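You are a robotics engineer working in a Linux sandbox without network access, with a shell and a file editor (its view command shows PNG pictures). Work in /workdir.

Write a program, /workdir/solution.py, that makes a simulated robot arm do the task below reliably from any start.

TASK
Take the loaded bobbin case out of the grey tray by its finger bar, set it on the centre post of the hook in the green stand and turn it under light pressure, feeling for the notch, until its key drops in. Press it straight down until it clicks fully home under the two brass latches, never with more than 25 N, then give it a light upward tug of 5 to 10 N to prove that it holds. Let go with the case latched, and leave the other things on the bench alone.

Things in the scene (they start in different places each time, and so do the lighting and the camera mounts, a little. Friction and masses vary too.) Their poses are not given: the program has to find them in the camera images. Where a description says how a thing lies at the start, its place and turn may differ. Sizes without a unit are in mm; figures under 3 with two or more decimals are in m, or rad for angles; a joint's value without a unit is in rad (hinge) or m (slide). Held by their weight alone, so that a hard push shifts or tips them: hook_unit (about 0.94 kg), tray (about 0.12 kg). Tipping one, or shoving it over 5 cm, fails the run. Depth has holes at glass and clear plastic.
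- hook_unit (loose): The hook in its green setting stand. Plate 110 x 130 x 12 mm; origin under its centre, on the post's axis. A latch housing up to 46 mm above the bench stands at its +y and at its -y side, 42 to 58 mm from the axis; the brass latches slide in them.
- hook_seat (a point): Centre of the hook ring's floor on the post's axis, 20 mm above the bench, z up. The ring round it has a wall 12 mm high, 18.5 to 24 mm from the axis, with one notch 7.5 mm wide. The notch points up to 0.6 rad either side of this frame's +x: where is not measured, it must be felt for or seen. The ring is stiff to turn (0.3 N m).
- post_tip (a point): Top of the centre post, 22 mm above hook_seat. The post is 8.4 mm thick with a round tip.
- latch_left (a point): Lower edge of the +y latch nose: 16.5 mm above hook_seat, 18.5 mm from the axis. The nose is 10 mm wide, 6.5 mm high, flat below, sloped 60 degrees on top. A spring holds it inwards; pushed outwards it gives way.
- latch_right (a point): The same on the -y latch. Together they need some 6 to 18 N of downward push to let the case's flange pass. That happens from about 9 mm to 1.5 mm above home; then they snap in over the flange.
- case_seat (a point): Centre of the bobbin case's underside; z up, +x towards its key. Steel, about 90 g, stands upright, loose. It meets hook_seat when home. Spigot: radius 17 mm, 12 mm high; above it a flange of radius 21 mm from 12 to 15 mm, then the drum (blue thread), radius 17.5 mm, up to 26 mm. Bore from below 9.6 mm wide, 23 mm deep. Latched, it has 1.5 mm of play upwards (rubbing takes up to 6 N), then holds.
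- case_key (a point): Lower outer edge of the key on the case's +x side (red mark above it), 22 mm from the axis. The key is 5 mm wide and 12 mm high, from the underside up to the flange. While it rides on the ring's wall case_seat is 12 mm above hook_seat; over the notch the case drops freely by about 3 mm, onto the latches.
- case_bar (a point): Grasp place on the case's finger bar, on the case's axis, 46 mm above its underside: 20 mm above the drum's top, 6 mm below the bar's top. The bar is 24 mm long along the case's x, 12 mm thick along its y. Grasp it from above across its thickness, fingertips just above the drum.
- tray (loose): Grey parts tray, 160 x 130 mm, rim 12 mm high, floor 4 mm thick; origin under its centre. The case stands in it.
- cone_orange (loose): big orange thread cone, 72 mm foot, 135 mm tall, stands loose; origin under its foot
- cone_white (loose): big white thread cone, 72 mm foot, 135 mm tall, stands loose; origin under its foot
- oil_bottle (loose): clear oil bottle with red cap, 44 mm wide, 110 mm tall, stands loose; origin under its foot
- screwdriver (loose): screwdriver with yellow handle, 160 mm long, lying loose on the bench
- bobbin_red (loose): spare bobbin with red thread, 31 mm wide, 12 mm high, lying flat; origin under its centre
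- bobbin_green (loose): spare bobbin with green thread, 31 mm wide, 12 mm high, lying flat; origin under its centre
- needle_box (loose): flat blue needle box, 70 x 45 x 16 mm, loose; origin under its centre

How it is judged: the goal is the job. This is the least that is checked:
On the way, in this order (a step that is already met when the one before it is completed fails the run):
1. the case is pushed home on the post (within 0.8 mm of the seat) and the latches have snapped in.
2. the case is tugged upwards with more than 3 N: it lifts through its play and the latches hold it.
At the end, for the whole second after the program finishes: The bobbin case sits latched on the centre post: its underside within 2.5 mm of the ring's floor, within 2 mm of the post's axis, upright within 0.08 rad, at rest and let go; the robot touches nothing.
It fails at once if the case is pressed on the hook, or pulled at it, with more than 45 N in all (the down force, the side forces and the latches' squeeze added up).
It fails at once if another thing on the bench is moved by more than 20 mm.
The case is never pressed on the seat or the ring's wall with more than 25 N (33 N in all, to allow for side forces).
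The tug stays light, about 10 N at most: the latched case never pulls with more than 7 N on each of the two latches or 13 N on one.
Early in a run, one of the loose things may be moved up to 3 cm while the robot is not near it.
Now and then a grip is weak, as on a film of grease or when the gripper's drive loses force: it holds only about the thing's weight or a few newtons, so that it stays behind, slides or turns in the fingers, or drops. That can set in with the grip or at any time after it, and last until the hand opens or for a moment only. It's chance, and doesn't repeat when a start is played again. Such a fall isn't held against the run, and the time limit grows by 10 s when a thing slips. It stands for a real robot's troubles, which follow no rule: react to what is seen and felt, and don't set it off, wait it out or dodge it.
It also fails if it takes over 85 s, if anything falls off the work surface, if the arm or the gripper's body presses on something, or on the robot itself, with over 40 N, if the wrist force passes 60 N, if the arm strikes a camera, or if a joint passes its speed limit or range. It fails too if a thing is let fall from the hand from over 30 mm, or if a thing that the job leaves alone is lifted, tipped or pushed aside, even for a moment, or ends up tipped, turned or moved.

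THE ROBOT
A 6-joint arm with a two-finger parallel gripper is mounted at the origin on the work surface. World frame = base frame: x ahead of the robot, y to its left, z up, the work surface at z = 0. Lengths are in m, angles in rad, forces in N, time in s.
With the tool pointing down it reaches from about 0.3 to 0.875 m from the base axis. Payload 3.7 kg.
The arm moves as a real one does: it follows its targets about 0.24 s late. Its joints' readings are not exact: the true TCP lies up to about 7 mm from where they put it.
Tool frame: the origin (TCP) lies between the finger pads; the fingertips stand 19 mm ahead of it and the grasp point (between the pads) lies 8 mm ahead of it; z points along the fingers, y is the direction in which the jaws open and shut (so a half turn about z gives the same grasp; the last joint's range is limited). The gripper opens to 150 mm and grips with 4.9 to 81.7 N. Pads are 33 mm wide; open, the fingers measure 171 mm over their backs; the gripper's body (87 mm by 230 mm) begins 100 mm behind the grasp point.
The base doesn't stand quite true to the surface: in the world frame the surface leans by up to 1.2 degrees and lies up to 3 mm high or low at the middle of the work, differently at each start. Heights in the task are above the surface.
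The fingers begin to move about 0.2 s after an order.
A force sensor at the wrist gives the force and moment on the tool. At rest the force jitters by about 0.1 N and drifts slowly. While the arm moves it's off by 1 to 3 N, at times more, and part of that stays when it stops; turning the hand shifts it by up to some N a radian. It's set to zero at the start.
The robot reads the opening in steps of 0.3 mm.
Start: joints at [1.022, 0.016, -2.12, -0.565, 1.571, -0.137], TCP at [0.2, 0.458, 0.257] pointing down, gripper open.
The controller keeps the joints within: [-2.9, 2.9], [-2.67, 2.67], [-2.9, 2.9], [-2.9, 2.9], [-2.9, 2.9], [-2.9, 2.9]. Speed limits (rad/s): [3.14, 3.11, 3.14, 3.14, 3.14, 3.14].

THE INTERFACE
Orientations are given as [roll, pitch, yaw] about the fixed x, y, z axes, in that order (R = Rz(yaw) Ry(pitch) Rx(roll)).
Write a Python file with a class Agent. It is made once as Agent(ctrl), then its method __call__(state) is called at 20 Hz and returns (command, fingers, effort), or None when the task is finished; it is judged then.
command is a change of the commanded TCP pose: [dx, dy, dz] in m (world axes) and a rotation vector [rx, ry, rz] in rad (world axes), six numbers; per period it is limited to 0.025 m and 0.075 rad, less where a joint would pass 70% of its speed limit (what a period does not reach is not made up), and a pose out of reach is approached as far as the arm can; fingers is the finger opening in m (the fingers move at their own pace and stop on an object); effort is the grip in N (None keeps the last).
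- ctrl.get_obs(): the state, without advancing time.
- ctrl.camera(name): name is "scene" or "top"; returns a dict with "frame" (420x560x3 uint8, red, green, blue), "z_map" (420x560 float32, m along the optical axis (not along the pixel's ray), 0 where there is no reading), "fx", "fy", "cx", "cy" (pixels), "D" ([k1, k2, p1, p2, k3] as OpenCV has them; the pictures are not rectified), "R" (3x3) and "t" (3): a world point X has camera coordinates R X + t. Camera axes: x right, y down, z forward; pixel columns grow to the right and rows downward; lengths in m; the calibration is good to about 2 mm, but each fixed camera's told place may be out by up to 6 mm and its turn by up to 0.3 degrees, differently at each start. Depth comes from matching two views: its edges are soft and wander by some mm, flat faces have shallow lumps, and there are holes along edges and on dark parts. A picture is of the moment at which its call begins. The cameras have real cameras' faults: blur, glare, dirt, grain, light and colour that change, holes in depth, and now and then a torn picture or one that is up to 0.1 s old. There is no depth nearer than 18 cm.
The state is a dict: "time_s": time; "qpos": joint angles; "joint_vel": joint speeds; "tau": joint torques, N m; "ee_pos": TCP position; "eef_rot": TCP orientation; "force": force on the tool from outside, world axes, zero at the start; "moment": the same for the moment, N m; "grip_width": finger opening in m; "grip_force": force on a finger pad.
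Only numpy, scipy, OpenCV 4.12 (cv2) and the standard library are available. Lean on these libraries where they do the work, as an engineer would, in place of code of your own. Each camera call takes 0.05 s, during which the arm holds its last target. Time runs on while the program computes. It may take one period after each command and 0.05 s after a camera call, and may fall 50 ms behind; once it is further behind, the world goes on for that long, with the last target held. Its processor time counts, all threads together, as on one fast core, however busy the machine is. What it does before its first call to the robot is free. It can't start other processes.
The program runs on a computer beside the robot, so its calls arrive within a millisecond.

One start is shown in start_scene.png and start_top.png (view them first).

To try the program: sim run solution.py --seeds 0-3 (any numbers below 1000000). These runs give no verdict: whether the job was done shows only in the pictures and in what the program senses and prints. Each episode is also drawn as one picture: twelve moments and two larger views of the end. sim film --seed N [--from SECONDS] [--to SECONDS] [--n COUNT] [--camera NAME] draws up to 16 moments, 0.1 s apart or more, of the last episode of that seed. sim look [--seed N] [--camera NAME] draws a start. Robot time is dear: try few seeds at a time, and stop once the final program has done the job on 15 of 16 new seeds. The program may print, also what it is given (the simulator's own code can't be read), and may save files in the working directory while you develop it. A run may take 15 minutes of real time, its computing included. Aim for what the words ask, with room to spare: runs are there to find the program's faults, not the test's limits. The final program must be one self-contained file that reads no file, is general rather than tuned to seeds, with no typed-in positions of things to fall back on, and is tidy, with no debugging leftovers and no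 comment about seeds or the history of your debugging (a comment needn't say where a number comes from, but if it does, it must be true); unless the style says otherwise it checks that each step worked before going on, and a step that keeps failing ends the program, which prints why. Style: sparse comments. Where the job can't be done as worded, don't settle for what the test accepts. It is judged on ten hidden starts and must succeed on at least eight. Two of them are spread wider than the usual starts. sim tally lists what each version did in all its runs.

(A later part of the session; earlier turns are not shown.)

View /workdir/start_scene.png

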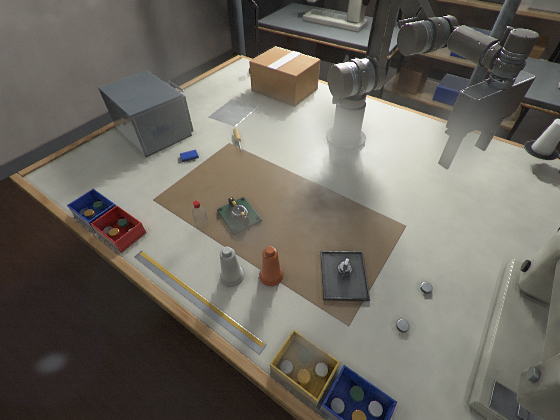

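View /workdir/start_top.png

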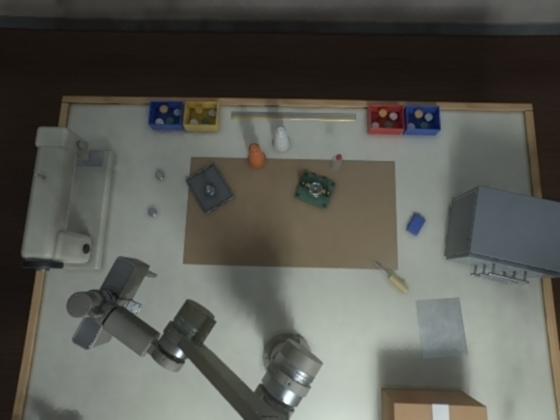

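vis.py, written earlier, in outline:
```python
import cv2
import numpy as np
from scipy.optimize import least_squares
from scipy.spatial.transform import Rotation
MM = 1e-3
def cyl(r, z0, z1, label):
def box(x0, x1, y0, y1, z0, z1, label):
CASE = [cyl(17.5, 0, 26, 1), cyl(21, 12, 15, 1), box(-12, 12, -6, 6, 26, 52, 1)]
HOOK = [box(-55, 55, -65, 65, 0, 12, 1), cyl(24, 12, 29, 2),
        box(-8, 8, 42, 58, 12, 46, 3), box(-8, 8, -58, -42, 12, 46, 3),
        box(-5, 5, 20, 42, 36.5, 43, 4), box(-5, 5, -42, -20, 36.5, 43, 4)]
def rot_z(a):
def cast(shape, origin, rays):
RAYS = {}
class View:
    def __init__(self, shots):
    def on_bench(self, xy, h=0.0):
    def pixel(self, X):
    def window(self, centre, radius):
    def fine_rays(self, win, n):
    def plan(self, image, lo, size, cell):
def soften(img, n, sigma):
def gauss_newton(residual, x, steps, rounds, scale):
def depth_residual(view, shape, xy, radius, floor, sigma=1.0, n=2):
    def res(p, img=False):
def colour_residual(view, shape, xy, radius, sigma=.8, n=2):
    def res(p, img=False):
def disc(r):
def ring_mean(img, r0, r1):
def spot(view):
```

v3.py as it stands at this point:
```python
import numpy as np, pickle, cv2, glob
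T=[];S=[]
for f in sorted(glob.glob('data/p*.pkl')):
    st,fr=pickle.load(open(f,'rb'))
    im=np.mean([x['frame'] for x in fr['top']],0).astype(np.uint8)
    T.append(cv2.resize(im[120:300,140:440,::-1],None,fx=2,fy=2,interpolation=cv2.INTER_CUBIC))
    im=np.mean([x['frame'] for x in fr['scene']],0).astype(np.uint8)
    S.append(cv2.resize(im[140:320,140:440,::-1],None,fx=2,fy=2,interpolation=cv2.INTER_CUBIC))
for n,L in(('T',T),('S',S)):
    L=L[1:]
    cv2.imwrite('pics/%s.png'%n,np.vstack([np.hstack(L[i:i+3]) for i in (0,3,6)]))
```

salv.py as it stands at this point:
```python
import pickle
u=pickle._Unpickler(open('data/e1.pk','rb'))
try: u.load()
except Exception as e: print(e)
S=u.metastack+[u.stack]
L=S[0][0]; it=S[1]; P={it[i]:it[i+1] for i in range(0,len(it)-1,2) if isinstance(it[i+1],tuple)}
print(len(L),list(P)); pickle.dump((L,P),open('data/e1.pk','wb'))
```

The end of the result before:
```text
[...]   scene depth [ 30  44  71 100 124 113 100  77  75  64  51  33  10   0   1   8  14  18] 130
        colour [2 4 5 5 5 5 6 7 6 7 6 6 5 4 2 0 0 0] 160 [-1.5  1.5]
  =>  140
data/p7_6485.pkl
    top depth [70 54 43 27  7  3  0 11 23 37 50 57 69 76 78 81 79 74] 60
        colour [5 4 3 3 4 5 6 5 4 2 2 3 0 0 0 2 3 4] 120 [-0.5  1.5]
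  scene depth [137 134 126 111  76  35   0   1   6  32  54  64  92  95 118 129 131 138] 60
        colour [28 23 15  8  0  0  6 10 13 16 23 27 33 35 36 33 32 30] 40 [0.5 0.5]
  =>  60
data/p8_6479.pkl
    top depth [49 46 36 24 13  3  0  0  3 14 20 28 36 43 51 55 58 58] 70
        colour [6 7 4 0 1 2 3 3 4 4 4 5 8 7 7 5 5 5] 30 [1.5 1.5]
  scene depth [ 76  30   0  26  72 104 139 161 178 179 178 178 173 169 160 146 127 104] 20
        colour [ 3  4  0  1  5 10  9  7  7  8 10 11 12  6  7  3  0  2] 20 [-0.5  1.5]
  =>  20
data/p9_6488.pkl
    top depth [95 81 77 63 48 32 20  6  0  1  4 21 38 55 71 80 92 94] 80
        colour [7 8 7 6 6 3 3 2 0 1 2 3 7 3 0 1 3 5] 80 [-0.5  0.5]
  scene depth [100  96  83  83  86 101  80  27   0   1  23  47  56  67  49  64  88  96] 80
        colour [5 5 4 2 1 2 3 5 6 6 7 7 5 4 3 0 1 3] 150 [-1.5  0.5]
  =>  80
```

```bash
cd /workdir; cat > solution.py <<'E'
"""Latch the bobbin case onto the hook: find both by model fitting, then assemble by feel."""
from collections import deque

import cv2
import numpy as np
from scipy.spatial.transform import Rotation

cv2.setNumThreads(1)

MM = 1e-3
DT = 0.05

# Geometry
TRAY_FLOOR = 4 * MM
DRUM_TOP = 26 * MM
FINGERTIP = 19 * MM
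GRIP_HEIGHT = DRUM_TOP + 7 * MM + FINGERTIP  # TCP above the case's underside
BAR_THICKNESS, BAR_LENGTH = 12 * MM, 24 * MM
POST_TOP, WALL_HEIGHT = 42 * MM, 12 * MM
HOVER = 62 * MM  # case's underside above the bench, clear of the latch housings
SWEEP = 0.72  # turn either side of the hook's +x
NOTCH_PLAY = 0.115  # turn of the key within the notch

# Arm and forces
WRIST_RANGE = 2.85
SHOULDER_OFFSET = 68 * MM
SENSOR_LEVER = 0.28  # wrist sensor to case
STIFFNESS = 12 / MM  # upper estimate, vertical
OPEN, GRIP = 48 * MM, 40.0
LIGHT, PRESS, PRESS_HARD, TUG = 4.5, 20.0, 22.0, 7.5


class Failure(Exception):
    """A step cannot be done."""


class Retry(Exception):
    """The case has to be picked up afresh."""


def unit(angle):
    return np.array([np.cos(angle), np.sin(angle), 0.0])


def up(height):
    return np.array([0.0, 0.0, height])


def rot_z(angle):
    return Rotation.from_rotvec(up(angle)).as_matrix()


def wrap(angle, period=2 * np.pi):
    return (angle + period / 2) % period - period / 2


# ---------------------------------------------------------------- shapes (mm)

def cylinder(r, z0, z1, label=1):
    return True, np.array([-r, -r, z0]) * MM, np.array([r, r, z1]) * MM, label


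def box(x, y0, y1, z0, z1, label=1):
    return False, np.array([-x, y0, z0]) * MM, np.array([x, y1, z1]) * MM, label


CASE = [cylinder(17.5, 0, 26), cylinder(21, 12, 15), box(12, -6, 6, 26, 52)]
HOOK = [box(55, -65, 65, 0, 12, 1), cylinder(24, 12, 29, 2),
        box(8, 42, 58, 12, 46, 3), box(8, -58, -42, 12, 46, 3),
        box(5, 20, 42, 36.5, 43, 4), box(5, -42, -20, 36.5, 43, 4)]


def hand_shape(opening):
    """Fingers (label 1) and body (label 2) about the TCP, z up."""
    y = opening / MM / 2
    return [box(16.5, y, y + 10.5, -19, 92), box(16.5, -y - 10.5, -y, -19, 92),
            box(43.5, -115, 115, 92, 200, 2)]


def cast(shape, origin, rays):
    """Depth and label of the first hit along each ray, in the shape's own frame."""
    d = [np.where(abs(rays[..., i]) < 1e-6, 1e-6, rays[..., i]) for i in range(3)]
    depth, labels = np.full(d[0].shape, np.inf), np.zeros(d[0].shape, int)
    for is_round, lo, hi, label in shape:
        near, far = -np.inf, np.inf
        for i in (2,) if is_round else (0, 1, 2):
            a, b = (lo[i] - origin[i]) / d[i], (hi[i] - origin[i]) / d[i]
            near, far = np.maximum(near, np.minimum(a, b)), np.minimum(far, np.maximum(a, b))
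        if is_round:
            a, b = d[0] ** 2 + d[1] ** 2, origin[0] * d[0] + origin[1] * d[1]
            root = np.sqrt(np.maximum(b * b - a * (origin[:2] @ origin[:2] - hi[0] ** 2), 0))
            near, far = np.maximum(near, (-b - root) / a), np.minimum(far, (-b + root) / a)
        hit = (near < far) & (near < depth)
        depth[hit], labels[hit] = near[hit], label
    return depth, labels


# ---------------------------------------------------------------- vision

class View:
    """Averaged pictures of one camera, with the bench plane as that camera sees it."""

    def __init__(self, shots, plane=None):
        c = shots[0]
        self.R, self.t, self.D = c["R"], c["t"], c["D"]
        self.K = np.array([[c["fx"], 0, c["cx"]], [0, c["fy"], c["cy"]], [0, 0, 1]])
        self.eye = -self.R.T @ self.t
        h, w = c["z_map"].shape
        grid = cv2.initInverseRectificationMap(self.K, self.D, np.eye(3), np.eye(3), (w, h), cv2.CV_32FC2)[0]
        self.rays = np.dstack([grid, np.ones((h, w), np.float32)]) @ self.R.astype(np.float32)
        count = sum((s["z_map"] > 0).astype(np.float32) for s in shots)
        self.depth = sum(s["z_map"] for s in shots) / np.where(count > len(shots) / 2, count, np.nan)
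        self.rgb = sum(s["frame"].astype(np.float32) for s in shots) / len(shots)
        self.points = self.eye.astype(np.float32) + self.rays * self.depth[..., None]
        self.plane = self.fit_plane() if plane is None else plane
        self.tilt = Rotation.from_rotvec([self.plane[1], -self.plane[0], 0]).as_matrix()
        self.height = self.points[..., 2] - self.points[..., :2] @ self.plane[:2] - self.plane[2]

    def fit_plane(self):
        p = self.points[::3, ::3].reshape(-1, 3).astype(float)
        p = p[(p[:, 0] > 0.25) & (p[:, 0] < 0.85) & (abs(p[:, 1]) < 0.5) & (abs(p[:, 2]) < 0.035)]
        A, keep = np.c_[p[:, :2], np.ones(len(p))], slice(None)
        for tolerance in (8, 5, 3, 3, 3):
            plane = np.linalg.lstsq(A[keep], p[keep, 2], rcond=None)[0]
            keep = abs(A @ plane - p[:, 2]) < tolerance * MM
        return plane

    def on_bench(self, xy, height=0.0):
        return np.array([xy[0], xy[1], self.plane @ [xy[0], xy[1], 1]]) + self.tilt[:, 2] * height

    def pixel(self, point):
        q = (self.R @ point + self.t)[None]
        return cv2.projectPoints(q, np.zeros(3), np.zeros(3), self.K, self.D)[0].ravel()

    def pixel_size(self, point):
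        return (self.R[2] @ point + self.t[2]) / self.K[0, 0]


class Patch:
    """A square of a view round a point, into which shapes are rendered at twice the resolution."""

    def __init__(self, view, centre, radius):
        self.view = view
        r = int(radius / view.pixel_size(centre)) + 1
        size = np.array(view.depth.shape[::-1])
        u, v = np.clip(np.round(view.pixel(centre)).astype(int), r + 1, size - r - 2)
        window = np.s_[v - r:v + r + 1, u - r:u + r + 1]
        self.corner = np.array([u - r, v - r])
        self.depth, self.rgb, self.height = view.depth[window], view.rgb[window], view.height[window]
        rays = view.rays[v - r - 1:v + r + 2, u - r - 1:u + r + 2]
        self.rays = cv2.resize(rays, None, fx=2, fy=2)[2:-2, 2:-2].astype(float)

    def render(self, shape, position, yaw):
        R = self.view.tilt @ rot_z(yaw)
        return cast(shape, (self.view.eye - position) @ R, self.rays @ R)

    def floor(self, height):
        normal = self.view.tilt[:, 2]
        return (self.view.on_bench((0, 0), height) - self.view.eye) @ normal / (self.rays @ normal)

    def uncovered(self):
        """Pixels with a depth reading and nothing tall in front."""
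        tall = cv2.dilate((self.height > 60 * MM).astype(np.uint8), np.ones((5, 5)))
        return np.isfinite(self.depth) & (tall == 0)


def soften(image, sigma=1.0):
    """Blur a rendering as the camera does and bring it down to the camera's resolution."""
    image = cv2.GaussianBlur(image.astype(np.float32), (0, 0), 2 * sigma)
    return cv2.resize(image, None, fx=0.5, fy=0.5, interpolation=cv2.INTER_AREA)


def misfit(residual, scale=4 * MM):
    return np.mean(np.log1p((residual / scale) ** 2))


def refine(residual, x, steps, scale=4 * MM, rounds=6):
    """Robust Gauss-Newton with coarse differences, as renderings are not smooth."""
    x = np.array(x, float)
    for _ in range(rounds):
        r = residual(x)
        J = np.stack([(residual(x + d) - residual(x - d)) / 2 for d in np.diag(steps)], 1)
        w = (1 + (r / scale) ** 2) ** -0.5
        dx = np.linalg.lstsq(J * w[:, None], -r * w, rcond=None)[0]
        x += np.clip(dx, -4, 4) * steps
        if abs(dx).max() < 0.1:
            break
    return x


def ring_mean(view, image, r0, r1):
    pixel = view.eye[2] / view.K[0, 0] / MM
    k = int(r1 / pixel) + 1
    d = np.hypot(*np.mgrid[-k:k + 1, -k:k + 1]) * pixel
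    ring = ((d >= r0) & (d <= r1)).astype(np.float32)
    return cv2.filter2D(image.astype(np.float32), -1, ring / ring.sum())


def ring_misfit(view, r0, r1, height):
    """Rms departure (mm) of the heights in a ring round each pixel from the one expected."""
    seen = np.clip(np.nan_to_num(view.height, nan=0.1) / MM, -20, 120)
    return np.sqrt(abs(ring_mean(view, (seen - height) ** 2, r0, r1)))


def best_place(view, cost, limit):
    reach = np.hypot(view.points[..., 0], view.points[..., 1])
    cost = np.where((reach > 0.27) & (reach < 0.9) & (view.points[..., 0] > 0.1), cost, np.inf)
    i = np.unravel_index(cost.argmin(), cost.shape)
    return view.points[i][:2].astype(float) if cost[i] < limit else None


def spot_case(top):
    cost = ring_misfit(top, 0, 7, 46) + ring_misfit(top, 13, 18, 25) + 2 * ring_misfit(top, 30, 42, 4)
    return best_place(top, cost, 30)


def spot_hook(top):
    r, g, b = np.moveaxis(top.rgb, 2, 0)
    green = np.clip((g - (r + b) / 2) / (r + g + b + 30), 0, 0.1) * (top.height > 5 * MM) * (top.height < 25 * MM)
    cost = 0.2 * ring_misfit(top, 0, 22, 29) + 0.2 * ring_misfit(top, 32, 50, 14) - 100 * ring_mean(top, green, 28, 58)
    return best_place(top, cost, 2.5)


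def search(view, shape, pose, radius, floor):
    """The place within some 45 mm of pose where the shape's relief matches best."""
    centre = view.on_bench(pose, 25 * MM)
    inner, outer = Patch(view, centre, radius), Patch(view, centre, radius + 45 * MM)
    ground = inner.floor(floor)
    model = soften(ground - np.minimum(inner.render(shape, view.on_bench(pose, floor), pose[2])[0], ground))
    valid = outer.uncovered()
    seen = np.where(valid, soften(outer.floor(floor)) - outer.depth, 0).astype(np.float32)

    def correlate(a, b):
        return cv2.matchTemplate(a.astype(np.float32), b, cv2.TM_CCORR)

    gain = 2 * correlate(seen, model) - correlate(valid, model ** 2) - correlate(seen ** 2, np.ones_like(model)) / 2
    u, v = cv2.minMaxLoc(gain)[3] + outer.corner - inner.corner + np.round(view.pixel(centre)).astype(int)
    ray = view.rays[v, u]
    return (view.eye + ray * (centre[2] - view.eye[2]) / ray[2])[:2]


def depth_residual(view, shape, xy, radius, floor):
    """Residual of the depth picture for a pose (x, y, yaw, lift) on a level floor."""
    patch = Patch(view, view.on_bench(xy, 25 * MM), radius)
    valid, ground = patch.uncovered(), patch.floor(floor)
    if valid.mean() < 0.3:
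        raise Retry("the view is blocked")

    def residual(p):
        depth = patch.render(shape, view.on_bench(p, floor + p[3]), p[2])[0]
        return (soften(np.minimum(depth, ground + p[3] / patch.rays[..., 2])) - patch.depth)[valid]
    return residual


BAR_ANGLES = np.arange(36) * np.pi / 36


def fit_case(view, xy):
    """Place of the standing case, height of its underside, and a cost for each of BAR_ANGLES."""
    xy = search(view, CASE, (*xy, 0), 35 * MM, TRAY_FLOOR)
    residual = depth_residual(view, CASE, xy, 42 * MM, TRAY_FLOOR)
    p = np.array([*xy, 0, 0])
    for _ in range(2):
        p[2] = min(BAR_ANGLES[::6], key=lambda a: np.mean(residual([p[0], p[1], a, p[3]]) ** 2))
        p = refine(residual, p, [MM, MM, 0.1, MM], rounds=3)
    costs = np.log([np.mean(residual([p[0], p[1], a, p[3]]) ** 2) for a in BAR_ANGLES])
    if misfit(residual(p)) > 1.0:
        raise Retry("the case is not standing where it was")
    return p[:2], TRAY_FLOOR + p[3], costs


def fit_hook(view, xy, yaw=None):
    """Pose (x, y, yaw) of the hook, from depth and from colour; its +x is taken as the far side."""
    if yaw is None:
        residual = depth_residual(view, HOOK, xy, 90 * MM, 0)
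        yaw = min(np.arange(-1.5, 1.6, 0.25), key=lambda a: np.mean(residual([*xy, a, 0]) ** 2))
    xy = search(view, HOOK, (*xy, yaw), 80 * MM, 0)
    residual = depth_residual(view, HOOK, xy, 90 * MM, 0)
    by_depth = refine(residual, [*xy, yaw, 0], [MM, MM, 0.03, MM])
    if misfit(residual(by_depth)) > 1.0:
        raise Retry("the hook is not where it was")

    patch = Patch(view, view.on_bench(by_depth, 20 * MM), 90 * MM)
    valid = patch.uncovered()
    hue = (patch.rgb / (patch.rgb.sum(2, keepdims=True) + 30))[valid]

    def colour_residual(p):
        labels = patch.render(HOOK, view.on_bench(p), p[2])[1]
        A = np.stack([soften(labels == k, 0.8)[valid] for k in range(5)], 1)
        return (A @ np.linalg.lstsq(A, hue, rcond=None)[0] - hue).ravel()
    pose = (by_depth[:3] + refine(colour_residual, by_depth[:3], [MM, MM, 0.02], 0.02, 3)) / 2
    pose[2] = wrap(pose[2], np.pi)
    return pose


def fit_hand(view, tcp, yaw, opening):
    """Where the camera sees the TCP: sideways from the dark fingers' outline, range from depth."""
    shape = hand_shape(opening)
    for reach in (22 * MM, 6 * MM):
        patch = Patch(view, tcp + up(10 * MM), 75 * MM)
        depth, labels = patch.render(shape, tcp, yaw)
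        pixel = view.pixel_size(tcp)
        away_from_body = cv2.dilate((labels == 2).astype(np.uint8), np.ones((17, 17))) == 0
        outline = cv2.GaussianBlur((labels == 0).astype(np.float32), (0, 0), 1.2)
        shade = cv2.resize(np.log(patch.rgb.mean(2) + 20), None, fx=2, fy=2, interpolation=cv2.INTER_CUBIC)
        m = int(2 * reach / pixel) + 2
        score = sum(cv2.matchTemplate(np.tanh(np.gradient(shade, axis=a) / 0.2),
                                      (np.gradient(outline, axis=a) * away_from_body)[m:-m, m:-m], cv2.TM_CCORR)
                    for a in (0, 1))
        score = cv2.resize(score, None, fx=5, fy=5, interpolation=cv2.INTER_CUBIC)
        shift = ((np.array(cv2.minMaxLoc(score)[3]) - 2) / 5 - m) / 2
        tcp = tcp + pixel * shift @ view.R[:2]

        depth, labels = patch.render(shape, tcp, yaw)
        core = (soften((labels == 1) & away_from_body) > 0.9) & np.isfinite(patch.depth)
        if core.sum() < 8:
            return None
        error = np.median((patch.depth - soften(np.where(labels == 1, depth, 0))
                           / np.maximum(soften(labels == 1), 0.01))[core])
        if abs(error) > 30 * MM:
            return None
        tcp = tcp + (tcp - view.eye) * error / (view.R[2] @ tcp + view.t[2])
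    return tcp


def fit_held_case(view, tcp, yaw, hook):
    """The held case's offset along the pads and its drop below the TCP."""
    patch = Patch(view, tcp - up(35 * MM), 42 * MM)
    rest = np.minimum.reduce([patch.floor(0), patch.render(HOOK, view.on_bench(hook), hook[2])[0],
                              patch.render(hand_shape(BAR_THICKNESS), tcp, yaw)[0]])
    valid = np.isfinite(patch.depth)

    def residual(p):
        depth = patch.render(CASE, tcp + view.tilt @ (p[0] * unit(yaw) - up(p[1])), yaw)[0]
        return (soften(np.minimum(depth, rest)) - patch.depth)[valid]
    drop = min(GRIP_HEIGHT + np.arange(-8, 20, 4) * MM, key=lambda z: misfit(residual([0, z]), 8 * MM))
    return refine(residual, [0, drop], [MM, MM], 8 * MM)


def redness(view, underside, direction):
    """How plainly the key's red mark shows on the given side of the case."""
    patch = Patch(view, underside + up(22 * MM), 32 * MM)
    rgb = patch.rgb + 12
    r, g, b = np.moveaxis(rgb / np.median((rgb / rgb.mean(2, keepdims=True)).reshape(-1, 3), 0), 2, 0)
    red = np.minimum(r - g, r - 2 * g + b) / (r + g + b)
    v, u = np.indices(red.shape)
    near = np.zeros(red.shape, bool)
    for radius, height in ((14, 26), (18, 20), (21, 14)):
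        mark = view.pixel(underside + (radius * unit(direction) + up(height)) * MM) - patch.corner
        near |= np.hypot(u - mark[0], v - mark[1]) < 2.5
    return np.sort(red[near])[-2:].mean()


# ---------------------------------------------------------------- the job

class Agent:
    """The steps are generators: each yield sends the present target for one period."""

    def __init__(self, ctrl):
        self.ctrl = ctrl
        state = ctrl.get_obs()
        self.state = state
        self.target, self.yaw = np.array(state["ee_pos"]), state["eef_rot"][2]
        self.sent = self.target.copy(), Rotation.from_euler("xyz", state["eef_rot"])
        self.sent_z = deque([self.target[2]] * 8, maxlen=8)
        self.tilt = np.eye(3)
        self.opening, self.holding = OPEN, False
        self.zero = np.zeros(6)
        self.planes = {}
        self.offset = None  # TCP as the scene camera sees it, less the robot's own reading
        self.steps = self.run()

    def __call__(self, state):
        self.state = state
        try:
            next(self.steps)
        except StopIteration:
            return None
        except Failure as why:
            print(f"Stopped: {why}")
            return None
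        position, rotation = self.sent
        wanted = Rotation.from_matrix(self.tilt @ rot_z(self.yaw) @ np.diag([1.0, -1.0, -1.0]))
        command = np.r_[self.target - position, (wanted * rotation.inv()).as_rotvec()]
        self.sent = self.target.copy(), wanted
        self.sent_z.append(self.target[2])
        return command, self.opening, GRIP

    # ---- sensing

    @property
    def tcp(self):
        return np.array(self.state["ee_pos"])

    @property
    def hand_yaw(self):
        return self.yaw + wrap(self.state["eef_rot"][2] - self.yaw)

    @property
    def wrench(self):
        return np.r_[self.state["force"], self.state["moment"]] - self.zero

    @property
    def load(self):
        return self.wrench[2]

    @property
    def side_force(self):
        """Taken from the moment, which is far steadier than the force reading."""
        w = self.wrench
        return np.array([-w[4], w[3], 0.0]) / SENSOR_LEVER + w[2] * self.tilt[:, 2] * [-1, -1, 0]

    def look(self, name, count=5):
        view = View([self.ctrl.camera(name) for _ in range(count)], self.planes.get(name))
        self.planes[name] = view.plane
        return view

    def tare(self, axes=slice(None)):
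        samples = []
        for _ in range(5):
            samples.append(self.wrench)
            yield from self.tick()
        self.zero[axes] += np.mean(samples, 0)[axes]

    # ---- motion

    def tick(self):
        yield
        if self.holding and self.state["grip_width"] < BAR_THICKNESS / 2:
            self.holding = False
            raise Retry("the case slipped out of the fingers")

    def wait(self, seconds):
        for _ in range(round(seconds / DT)):
            yield from self.tick()

    def move(self, position=None, yaw=None, speed=0.3, settle=0.4, guard=12.0):
        """A smooth straight move that backs off if it runs into something."""
        p0, yaw0, force0 = self.target.copy(), self.yaw, self.wrench[:3]
        shift = np.zeros(3) if position is None else position - p0
        turn = 0.0 if yaw is None else yaw - yaw0
        distance = np.linalg.norm(shift)
        seconds = max(1.5 * distance / speed, np.sqrt(6 * distance / 1.2), 1.5 * abs(turn) / 1.35, 0.2)
        count = int(np.ceil(seconds / DT))
        for i in range(1, count + round(settle / DT) + 1):
            s = min(i / count, 1.0)
            s = s * s * (3 - 2 * s)
            self.target, self.yaw = p0 + s * shift, yaw0 + s * turn
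            yield from self.tick()
            if self.load - force0[2] > guard:
                self.target = self.tcp + up(3 * MM)
                yield from self.wait(0.4)
                raise Retry("the hand ran into something")

    def comply(self):
        """Give way to side forces for one period."""
        force = self.side_force
        size = np.linalg.norm(force)
        if size > 0.5:
            self.target = self.target + force / size * min(size - 0.5, 5.0) * 1.0 * MM * DT

    def bear(self, force, speed):
        """One period towards a vertical load (negative pulls), allowing for the arm's lag."""
        goal = np.mean(self.sent_z) - (force - self.load) / STIFFNESS
        self.target = self.target + self.tilt[:, 2] * np.clip(goal - self.target[2], -speed * DT, speed * DT)
        self.comply()
        yield from self.tick()

    def load_up(self, force, speed, travel, seconds=12.0):
        """Press (or pull) until the hand rests under the force; False if it travels too far."""
        start, heights, loads = self.tcp[2], deque(maxlen=8), deque(maxlen=4)
        for _ in range(round(seconds / DT)):
            free = force > 0 and self.load < 1.5
            yield from self.bear(max(force, 14.0) if free else force, speed)
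            heights.append(self.tcp[2])
            loads.append(self.load)
            if abs(self.tcp[2] - start) > travel:
                return False
            if len(heights) == 8 and np.ptp(heights) < 0.1 * MM and abs(np.mean(loads) - force) < 0.6 + 0.04 * abs(force):
                return True
        return False

    def unload(self):
        for _ in range(40):
            yield from self.bear(0.0, 5 * MM)
            if abs(self.load) < 1.0:
                break

    def grip(self):
        self.opening = 0.0
        widths = deque(maxlen=4)
        yield from self.wait(0.4)
        for _ in range(30):
            yield from self.tick()
            widths.append(self.state["grip_width"])
            if len(widths) == 4 and np.ptp(widths) < 0.4 * MM:
                break
        self.holding = abs(widths[-1] - BAR_THICKNESS) < 1.2 * MM
        return widths[-1]

    def release(self, opening=OPEN):
        self.holding, self.opening = False, opening
        for _ in range(30):
            yield from self.tick()
            if self.state["grip_width"] > opening - 2 * MM:
                return
        raise Failure("the fingers do not open")

    # ---- frames

    def place(self, xy, height):
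        """TCP target for a point given by the scene camera, at a height above the bench."""
        offset = np.zeros(3) if self.offset is None else self.offset
        return self.scene.on_bench(xy, height) - offset

    @staticmethod
    def mid_yaw(xy):
        """The hand's yaw with the last joint at zero."""
        return np.arctan2(xy[1], xy[0]) - np.arcsin(SHOULDER_OFFSET / np.hypot(xy[0], xy[1]))

    def camera_bearing(self, xy):
        return np.arctan2(self.scene.eye[1] - xy[1], self.scene.eye[0] - xy[0])

    def calibrate(self):
        """Look at the resting hand with the scene camera and update the offset between the two."""
        self.scene = self.look("scene")
        self.state = self.ctrl.get_obs()
        guess = self.tcp if self.offset is None else self.tcp + self.offset
        seen = fit_hand(self.scene, guess, self.hand_yaw, self.state["grip_width"])
        if seen is not None and np.linalg.norm(seen - self.tcp) < 30 * MM:
            self.offset = seen - self.tcp
        elif self.offset is None:
            raise Retry("the fingers cannot be made out")

    def carry(self, xy, yaw):
        """Take the held case to a place at hover height, over whatever stands on the way."""
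        a, b = self.tcp[:2], np.asarray(xy[:2])
        share = np.clip((self.things[:, :2] - a) @ (b - a) / max((b - a) @ (b - a), 1e-6), 0, 1)
        near = np.linalg.norm(self.things[:, :2] - a - share[:, None] * (b - a), axis=1) < 45 * MM
        height = HOVER if near.sum() < 5 else self.things[near, 2].max() + 25 * MM
        yield from self.move(self.target + up(self.place(a, height + self.drop)[2] - self.target[2]), settle=0)
        yield from self.move(self.place(b, height + self.drop), yaw, speed=0.25, settle=0)
        yield from self.move(self.place(b, HOVER + self.drop), settle=0.25)

    # ---- steps

    def survey(self):
        top, self.scene = self.look("top", 6), self.look("scene", 6)
        slope = (top.plane + self.scene.plane) / 2
        self.tilt = Rotation.from_rotvec([slope[1], -slope[0], 0]).as_matrix()
        tall = (top.height > 60 * MM) & (top.height < 150 * MM)
        self.things = np.c_[top.points[tall][:, :2], top.height[tall]]
        hook, case = spot_hook(top), spot_case(top)
        if hook is None:
            raise Retry("the hook cannot be found")
        if case is None:
            raise Retry("no upright case can be found")
        hook = fit_hook(top, hook)
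        self.hook = fit_hook(self.scene, hook[:2], hook[2])
        self.hook[2] += wrap(hook[2] - self.hook[2], np.pi) / 2
        case, _, self.bar_costs = fit_case(top, case)
        self.case, _, costs = fit_case(self.scene, case)
        self.bar_costs += costs

    def key_direction(self, bar, floor):
        """The end of the bar with the red mark; if none shows, it is hidden on the far side."""
        facing = self.camera_bearing(self.case)
        facing += wrap(bar - facing, np.pi)
        underside = self.scene.on_bench(self.case, floor)
        near, far = (redness(self.scene, underside, a) for a in (facing, facing + np.pi))
        return facing if near > max(far, 0.04) else facing + np.pi

    def pick(self):
        """Take the case by its bar, with the key on the hand's +x side."""
        bar = BAR_ANGLES[self.bar_costs.argmin()]
        key = self.key_direction(bar, TRAY_FLOOR)
        middle, facing = self.mid_yaw(self.case), self.camera_bearing(self.case)
        yaw = middle + wrap(key - middle)
        reverse = abs(yaw - middle) > WRIST_RANGE
        if reverse:
            yaw = middle + wrap(yaw + np.pi - middle)

        self.opening = BAR_THICKNESS
        look_yaw = facing + np.clip(yaw - facing, -0.6, 0.6)
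        yield from self.move(self.place(self.case, 0.2), look_yaw, speed=0.4, settle=0)
        yield from self.move(self.place(self.case, 0.125), settle=0.5)
        self.calibrate()
        self.case, floor, costs = fit_case(self.scene, self.case)
        self.floor = np.clip(floor, 0, TRAY_FLOOR)
        yaw += wrap(BAR_ANGLES[(self.bar_costs + costs / 2).argmin()] - yaw, np.pi)
        yaw = np.clip(yaw, middle - WRIST_RANGE, middle + WRIST_RANGE)

        self.opening, self.drop = OPEN, GRIP_HEIGHT
        yield from self.move(self.place(self.case, 0.09), yaw, settle=0.1)
        yield from self.move(self.place(self.case, self.floor + GRIP_HEIGHT), speed=0.05, guard=6.0)
        yield from self.grip_bar()
        if reverse:
            yield from self.change_ends()

    def grip_bar(self):
        """Close on the bar; if it jams askew, the opening tells by how much to turn."""
        middle, yaw = self.mid_yaw(self.case), self.yaw
        width = yield from self.grip()
        if width < BAR_THICKNESS - 2 * MM:
            raise Retry("the fingers missed the bar")
        diagonal = np.hypot(BAR_LENGTH, BAR_THICKNESS)
        skew = np.arcsin(min(width / diagonal, 1.0)) - np.arcsin(BAR_THICKNESS / diagonal)
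        for turn in (skew, -skew, np.pi / 2 * np.sign(middle - yaw)):
            if not self.holding and abs(yaw + turn - middle) < WRIST_RANGE:
                yield from self.release()
                yield from self.move(yaw=yaw + turn)
                yield from self.grip()
        if not self.holding:
            raise Retry("the bar does not sit square in the fingers")

    def change_ends(self):
        """Stand the held case where it came from, and take it the other way round."""
        middle = self.mid_yaw(self.case)
        side = 1.0 if self.yaw > middle else -1.0
        yield from self.move(self.place(self.case, self.floor + self.drop + 8 * MM), speed=0.08, settle=0)
        yield from self.move(yaw=middle + side * np.clip(abs(self.yaw - middle), 0.8, 2.3))
        yield from self.tare()
        yield from self.load_up(LIGHT, 5 * MM, 20 * MM)
        yield from self.unload()
        yield from self.release()
        self.drop = GRIP_HEIGHT
        yield from self.move(self.place(self.case, self.floor + self.drop), self.yaw - side * np.pi)
        yield from self.grip_bar()

    def aim(self):
        """Bring the case over the hook and see where both are; True if the key's mark shows."""
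        facing = self.camera_bearing(self.hook)
        yield from self.carry(self.hook, facing)
        yield from self.wait(0.2)
        self.calibrate()
        self.hook[:] = fit_hook(self.scene, self.hook[:2], self.hook[2])
        seen_tcp = self.tcp + self.offset
        along, drop = fit_held_case(self.scene, seen_tcp, self.hand_yaw, self.hook)
        self.along = np.clip(along, -12 * MM, 12 * MM) / 2
        if abs(drop - self.drop) > 4 * MM:
            self.drop = drop
        return redness(self.scene, seen_tcp + self.along * unit(facing) - up(self.drop), facing) > 0.04

    def on_post(self):
        """With the case eased off its rest, the post must stop a small move sideways."""
        yield from self.unload()
        rest = self.target + up(1.5 * MM)
        yield from self.move(rest, settle=0.2)
        force0 = self.side_force
        direction = unit(self.hook[2]) * (-1 if force0 @ unit(self.hook[2]) > 0 else 1)
        held = False
        for i in range(18):
            self.target = rest + direction * min(i + 1, 12) * 0.25 * MM
            yield from self.tick()
            if (force0 - self.side_force) @ direction > 1.0:
                held = True
                break
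        yield from self.move(rest, settle=0.1)
        return held

    def mount(self):
        """Lower the case onto the post, trying the places round the aim if it stands on the tip."""
        yaw = self.hook[2] + SWEEP
        tip = self.place(self.hook, POST_TOP + self.drop) - self.along * unit(yaw)
        yield from self.move(tip + up(12 * MM), yaw, settle=0)
        yield from self.move(tip + up(5 * MM), speed=0.03, guard=6.0)
        yield from self.tare()
        spots = [np.zeros(3)] + [r * MM * unit(self.hook[2] + 2 * np.pi * k / n)
                                 for r, n, order in ((4.5, 6, (0, 3, 1, 4, 2, 5)), (8.5, 10, range(10))) for k in order]
        for spot in spots:
            yield from self.move((tip + spot) * [1, 1, 0] + up(self.target[2]), settle=0.1)
            if not (yield from self.load_up(LIGHT, 5 * MM, 30 * MM)):
                raise Retry("the case meets nothing on the way down")
            if self.tcp[2] < tip[2] - 3.5 * MM and (yield from self.on_post()):
                return
            yield from self.move(self.target + up(max(self.tcp[2] + 2 * MM, tip[2]) - self.target[2]), settle=0.1)
        raise Retry("the case does not find the post")

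    def find_notch(self):
        """Turn under light pressure until the key drops or is stopped; returns the height before."""
        ends = sorted((self.hook[2] - SWEEP, self.hook[2] + SWEEP), key=lambda a: -abs(a - self.yaw))
        if abs(ends[1] - self.yaw) < 0.05:
            ends.pop()
        yield from self.load_up(LIGHT, 4 * MM, 20 * MM)
        lead = self.tcp[2] - self.target[2]
        for end in ends:
            sense, trail = np.sign(end - self.yaw), deque(maxlen=6)
            while (end - self.hand_yaw) * sense > 0.01:
                trail.append((self.tcp[2], self.hand_yaw, self.wrench[5]))
                height, _, torque = trail[0]
                if -sense * (self.wrench[5] - torque) > 0.15:
                    self.yaw = self.hand_yaw - sense * NOTCH_PLAY / 2
                    return None
                if height - self.tcp[2] > 0.25 * MM:
                    edge = max(a * sense for z, a, _ in trail if z > height - 0.08 * MM) * sense
                    self.yaw = edge + sense * NOTCH_PLAY / 2
                    return height
                step = np.clip(end - self.yaw, -0.22 * DT, 0.22 * DT)
                self.target = self.target + self.along * (unit(self.yaw) - unit(self.yaw + step))
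                self.yaw += step
                self.target[2] = self.tcp[2] - lead
                self.comply()
                yield from self.tick()
        raise NoNotch

    def press(self, wall, force):
        """Push the case through the latches; True unless it stops short of the seat."""
        if wall is not None:
            yield from self.move(self.target + up(wall - 1.2 * MM - self.target[2]), settle=0.35)
            if abs(self.load) < 3.0:
                yield from self.tare(2)
        firm = yield from self.load_up(force, 4 * MM, 30 * MM, 15.0)
        home = firm and (wall is None or wall - self.tcp[2] > WALL_HEIGHT - 1.2 * MM)
        yield from self.unload()
        return home

    def tug(self):
        """Pull lightly; True if the latches hold. Leaves the case resting either way."""
        start, loads = self.tcp[2], deque([0.0], maxlen=8)
        held = False
        for _ in range(100):
            yield from self.bear(-TUG, 2.5 * MM)
            loads.append(self.load)
            rise = self.tcp[2] - start
            held = rise > 1.0 * MM and np.mean(loads) < -TUG + 0.5
            if held or rise > 3.5 * MM:
                held = held or np.mean(loads) < -6.0
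                break
        yield from self.unload()
        return held

    def regrip(self):
        """Seat the case again, and take a fresh hold low on the bar."""
        yield from self.load_up(PRESS / 2, 4 * MM, 25 * MM)
        yield from self.unload()
        yield from self.release(20 * MM)
        yield from self.wait(0.2)
        yield from self.tare()
        yield from self.load_up(LIGHT, 5 * MM, 25 * MM)
        yield from self.move(self.target + up(3 * MM), settle=0.25)
        yield from self.grip()
        if not self.holding:
            raise Retry("the bar cannot be gripped again")

    def latch(self):
        for attempt in range(4):
            wall = yield from self.find_notch()
            if not (yield from self.press(wall, PRESS if wall is not None else PRESS_HARD)):
                continue
            for _ in range(2):
                if (yield from self.tug()):
                    return
                yield from self.regrip()
        raise Failure("the case does not latch")

    def assemble(self):
        marked = yield from self.aim()
        for last_try in (False, True):
            yield from self.mount()
            try:
                yield from self.latch()
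                return
            except NoNotch:
                if last_try:
                    raise Failure("the key finds no notch on either side")
            yield from self.move(self.target + up(20 * MM), speed=0.03, settle=0)
            yield from self.carry(self.case, self.mid_yaw(self.case) + 0.8)
            yield from self.change_ends()
            yield from self.aim()

    def run(self):
        home, home_yaw = self.target.copy(), self.yaw
        for attempt in range(4):
            try:
                self.survey()
                yield from self.pick()
                yield from self.assemble()
                yield from self.release(36 * MM)
                yield from self.move(self.target + up(80 * MM))
                print("Done: the case is latched and held the tug.")
                return
            except Retry as why:
                reason = why
                print(f"Starting over: {why}")
            yield from self.release()
            yield from self.move(self.target + up(home[2] - self.target[2]), settle=0)
            yield from self.move(home, home_yaw, speed=0.45)
        raise Failure(reason)


class NoNotch(Exception):
    """A full sweep found no notch."""
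E
cat > devtail.py <<'E'


import pickle, os, inspect, time
_Base = Agent
def _tr(name):
    f = globals()[name]
    def g(*a, **k):
        r = f(*a, **k)
        show = r[:2] if name == 'fit_case' else r
        if name == 'fit_hand' and r is not None: show = r - a[1]
        _A.note(name, show); return r
    globals()[name] = g
for _n in ('fit_case', 'fit_hook', 'fit_hand', 'fit_held_case', 'redness'): _tr(_n)
def _fmt(x):
    if isinstance(x, tuple): return ' '.join(_fmt(y) for y in x)
    if isinstance(x, (np.ndarray, float, np.floating)): return str(np.round(np.array(x, float) * 1e3, 1).tolist())
    return str(x)
class Agent(_Base):
    def __init__(s, ctrl):
        global _A; _A = s
        s.log = []; s.views = []; s.notes = []; s.last = None; s.id = None
        super().__init__(ctrl)
    def note(s, *a):
        m = '%.1f ' % s.state['time_s'] + ' '.join(_fmt(x) for x in a); s.notes.append(m); print(m)
    def look(s, name, count=5):
        v = super().look(name, count)
        c = s.ctrl.get_obs()
        s.views.append(dict(name=name, st=c, yaw=s.yaw, plane=v.plane, shot=dict(R=v.R, t=v.t, D=v.D, fx=v.K[0,0], fy=v.K[1,1], cx=v.K[0,2], cy=v.K[1,2], frame=v.rgb.astype(np.float16), z_map=np.nan_to_num(v.depth).astype(np.float32))))
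        if s.id is None: s.id = '%04d' % (int(abs(v.t[0]) * 1e6) % 10000); print('ID', s.id)
        return v
    def __call__(s, st):
        r = super().__call__(st)
        g = s.steps; names = []
        while g is not None and inspect.isgenerator(g): names.append(g.gi_code.co_name); g = g.gi_yieldfrom
        main = [n for n in names if n not in ('run','assemble','latch','tick','wait','move','bear','tare','load_up','unload','grip')]
        tag = main[-1] if main else 'run'
        if tag != s.last:
            rel = ''
            if tag in ('on_post','press','tug') :
                rel = s.tcp + s.along*unit(s.yaw) - s.place(s.hook, 0.020 + s.drop)
            s.note('>', tag, rel, 'yaw-hook', float(s.yaw - s.hook[2]) if hasattr(s,'hook') else ''); s.last = tag
        s.log.append(dict(st, cmd=s.target.copy(), yaw=s.yaw, tag=tag, w=s.wrench, side=s.side_force))
        if r is None or (len(s.log) % 100 == 0 and st['time_s'] > 78):
            pickle.dump((s.log, s.views, s.notes), open('data/r%s.pk' % s.id, 'wb'))
        return r
E
cat > t4.py <<'E'
from solution import *
import solution as S, pickle,glob,time
np.set_printoptions(suppress=True,precision=1,linewidth=200)
class C:
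    def __init__(s,st,fr): s.st,s.fr,s.i=st,fr,0
    def get_obs(s): return s.st
    def camera(s,n): s.i+=1; return s.fr[n][s.i%len(s.fr[n])]
for f in sorted(glob.glob('data/p*.pkl')):
    st,fr=pickle.load(open(f,'rb')); a=Agent(C(st,fr)); t=time.process_time(); a.survey()
    bar=BAR_ANGLES[a.bar_costs.argmin()]; fc=a.camera_bearing(a.case); fc+=wrap(bar-fc,np.pi)
    print(f,a.hook*[1e3,1e3,57.3],a.case*1e3,round(bar*57.3),np.array([redness(a.scene,a.scene.on_bench(a.case,.004),x) for x in (fc,fc+np.pi)])*100,round(time.process_time()-t,2))
L,P=pickle.load(open('data/e1.pk','rb'))
for k,(st,fr) in P.items():
    v=View(fr['scene']); print(k,(fit_hand(v,st['ee_pos'],st['eef_rot'][2],st['grip_width'])-st['ee_pos'])*1e3)
E
OMP_NUM_THREADS=1 python3 t4.py
```

```text
data/p0_894.pkl [ 462.7 -149.9  -22.7] [479.4 359.4] 40 [5.8 8. ] 0.47
data/p1_895.pkl [429.4  99.4  20.1] [ 576.8 -208.9] 125 [18.6  2.2] 0.46
data/p2_2384.pkl [530.6 151.7   4.3] [ 452.3 -261.2] 135 [1.4 8.5] 0.49
data/p3_2383.pkl [ 567.7 -260.4  -18.8] [559.9 244. ] 175 [4.8 3.3] 0.47
data/p4_2387.pkl [ 454.8 -105.2  -20. ] [637.2 151. ] 70 [17.2  1.1] 0.47
data/p5_2385.pkl [563.8 161.1 -10.1] [464.8 -63.4] 5 [8.8 5.8] 0.54
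data/p6_6482.pkl [522.3 159.1 -12.8] [509.4 -64.2] 135 [0.9 7.9] 0.59
data/p7_6485.pkl [ 504.2 -126.5   13.2] [550.9 153. ] 60 [17.   1.1] 0.58
data/p8_6479.pkl [ 571.9 -159.6   -5.2] [670.2 200.6] 25 [15.8  2.6] 0.56
data/p9_6488.pkl [611.8 314.6  13.3] [ 588.  -272.2] 85 [1.3 1.1] 0.57
start [ 1.  -2.5 11.3]
hover [-0.7 -3.8 12. ]
around [-1.6 -3.5 10.6]
```

```bash
cd /workdir; cat > t2.py <<'E'
from vis import *
import pickle,glob
res=pickle.load(open('data/res.pk','rb'));rows=[]
for f in sorted(glob.glob('data/p*.pkl')):
    st,fr=pickle.load(open(f,'rb'))
    v=View(fr['scene']);p=res[f,'scene','case']; w=v.window(v.on_bench(p[:2],.028),.03)
    im=v.rgb[w]; q=im/np.median(im.reshape(-1,3),0); m=q.mean(2,keepdims=True)
    a=cv2.resize(np.clip(q[...,::-1]**.7*110,0,255).astype(np.uint8),(360,360),interpolation=cv2.INTER_CUBIC)
    b=cv2.resize(np.clip(128+(q[...,::-1]-m)/(m+.3)*500,0,255).astype(np.uint8),(360,360),interpolation=cv2.INTER_NEAREST)
    rows.append(np.vstack([a,b]))
cv2.imwrite('pics/z.png',np.vstack([np.hstack(rows[:5]),np.hstack(rows[5:])]))
E
python3 t2.py
```

View /workdir/pics/z.png

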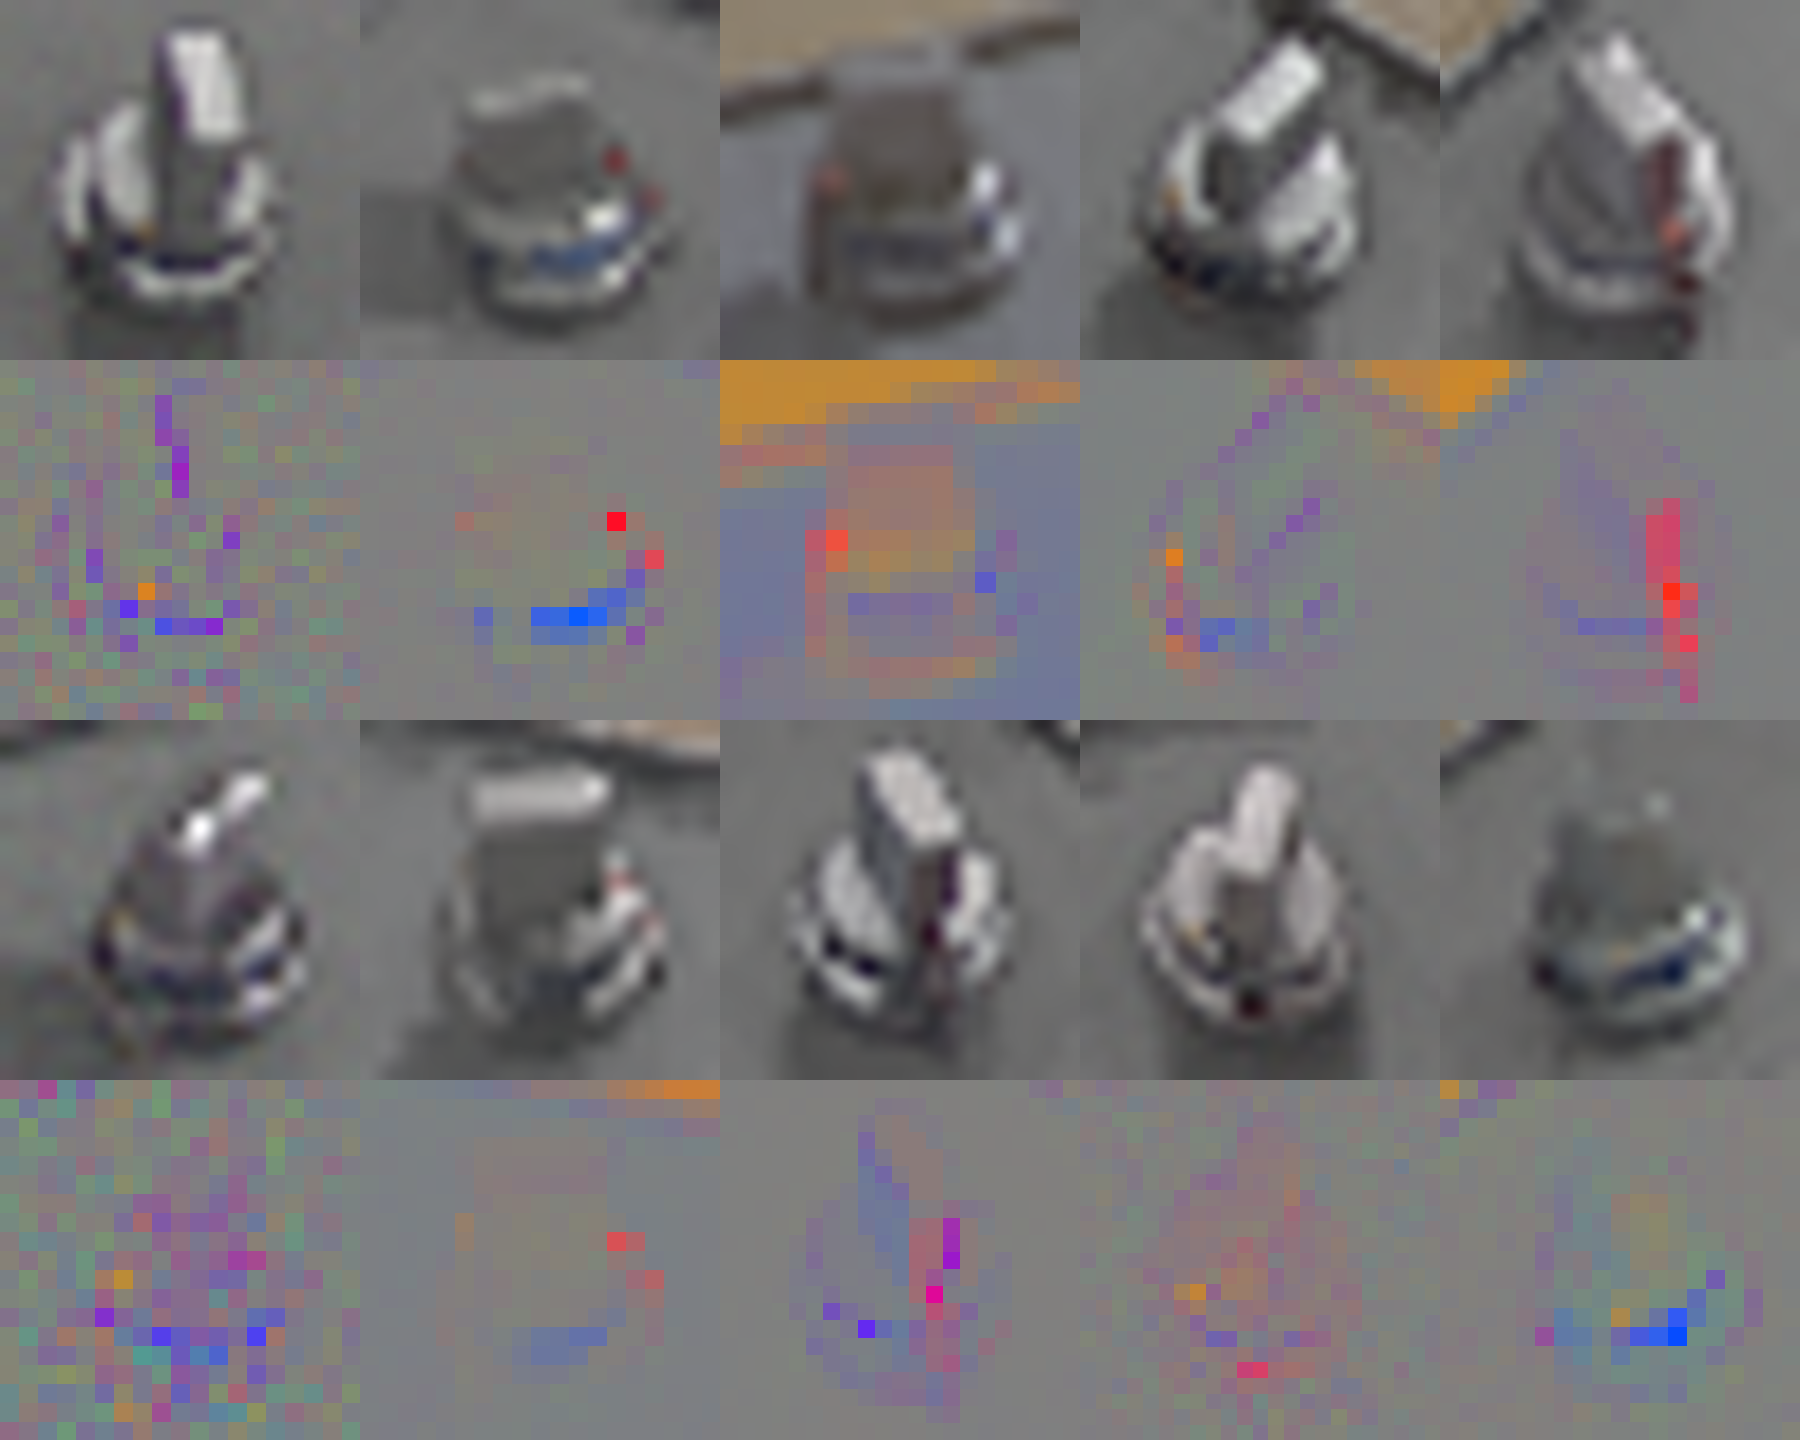

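```bash
cd /workdir; python3 - <<'E'
s=open('solution.py').read()
a=s.index('def redness('); b=s.index('# ---------------------------------------------------------------- the job')
s=s[:a]+'''def key_evidence(view, underside, direction):
    """How plainly the red stripe, and the brass screw across from it, show for a key on this side."""
    patch = Patch(view, underside + up(28 * MM), 34 * MM)
    v, u = np.indices(patch.depth.shape)

    def round_about(marks, pixels):
        spots = [view.pixel(underside + (r * unit(direction + a) + up(z)) * MM) - patch.corner for r, a, z in marks]
        return np.any([np.hypot(u - x, v - y) < pixels for x, y in spots], 0)

    steel = patch.rgb[round_about([(0, 0, 30)], 5)].mean(0)
    r, g, b = np.moveaxis(cv2.GaussianBlur(patch.rgb / steel, (0, 0), 0.5), 2, 0)
    level = (r + g + b) / 3 + 1
    red, yellow = np.minimum(r - g, r - 2 * g + b) / level, np.minimum(r - b, 2 * (g - b)) / level
    stripe = round_about([(12, 0, 44), (12, 0, 36), (15, 0, 26)], 2.2)
    screw = round_about([(14, 2.4, 27)], 2.2)
    return np.sort(red[stripe])[-2:].mean(), yellow[screw].max()


'''+s[b:]
open('solution.py','w').write(s)
s=open('t4.py').read().replace('redness','key_evidence').replace("for x in (fc,fc+np.pi)])*100","for x in (fc,fc+np.pi)]).ravel()*100,round((fc-a.camera_bearing(a.case))*57)")
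open('t4.py','w').write(s)
E
OMP_NUM_THREADS=1 python3 t4.py
```

```text
data/p0_894.pkl [ 462.7 -149.9  -22.7] [479.4 359.4] 40 [ 4.3  1.2  6.9 12.8] 32 0.47
data/p1_895.pkl [429.4  99.4  20.1] [ 576.8 -208.9] 125 [13.3  1.4  2.   0.4] 75 0.46
data/p2_2384.pkl [530.6 151.7   4.3] [ 452.3 -261.2] 135 [0.9 6.  9.4 4.9] 88 0.48
data/p3_2383.pkl [ 567.7 -260.4  -18.8] [559.9 244. ] 175 [ 1.8  0.8  2.5 14.4] -25 0.47
data/p4_2387.pkl [ 454.8 -105.2  -20. ] [637.2 151. ] 70 [18.1 -0.9 -1.2 -0.8] 37 0.48
data/p5_2385.pkl [563.8 161.1 -10.1] [464.8 -63.4] 5 [ 5.8  0.4  4.5 13.9] -32 0.55
data/p6_6482.pkl [522.3 159.1 -12.8] [509.4 -64.2] 135 [0.3 0.4 9.4 2.5] -84 0.63
data/p7_6485.pkl [ 504.2 -126.5   13.2] [550.9 153. ] 60 [ 8.8  2.9  0.1 -0.5] 33 0.62
data/p8_6479.pkl [ 571.9 -159.6   -5.2] [670.2 200.6] 25 [ 2.   1.5  0.4 10.3] -3 0.61
data/p9_6488.pkl [611.8 314.6  13.3] [ 588.  -272.2] 85 [1.  5.1 1.7 8.9] 31 0.61
start [ 1.  -2.5 11.3]
hover [-0.7 -3.8 12. ]
around [-1.6 -3.5 10.6]
```

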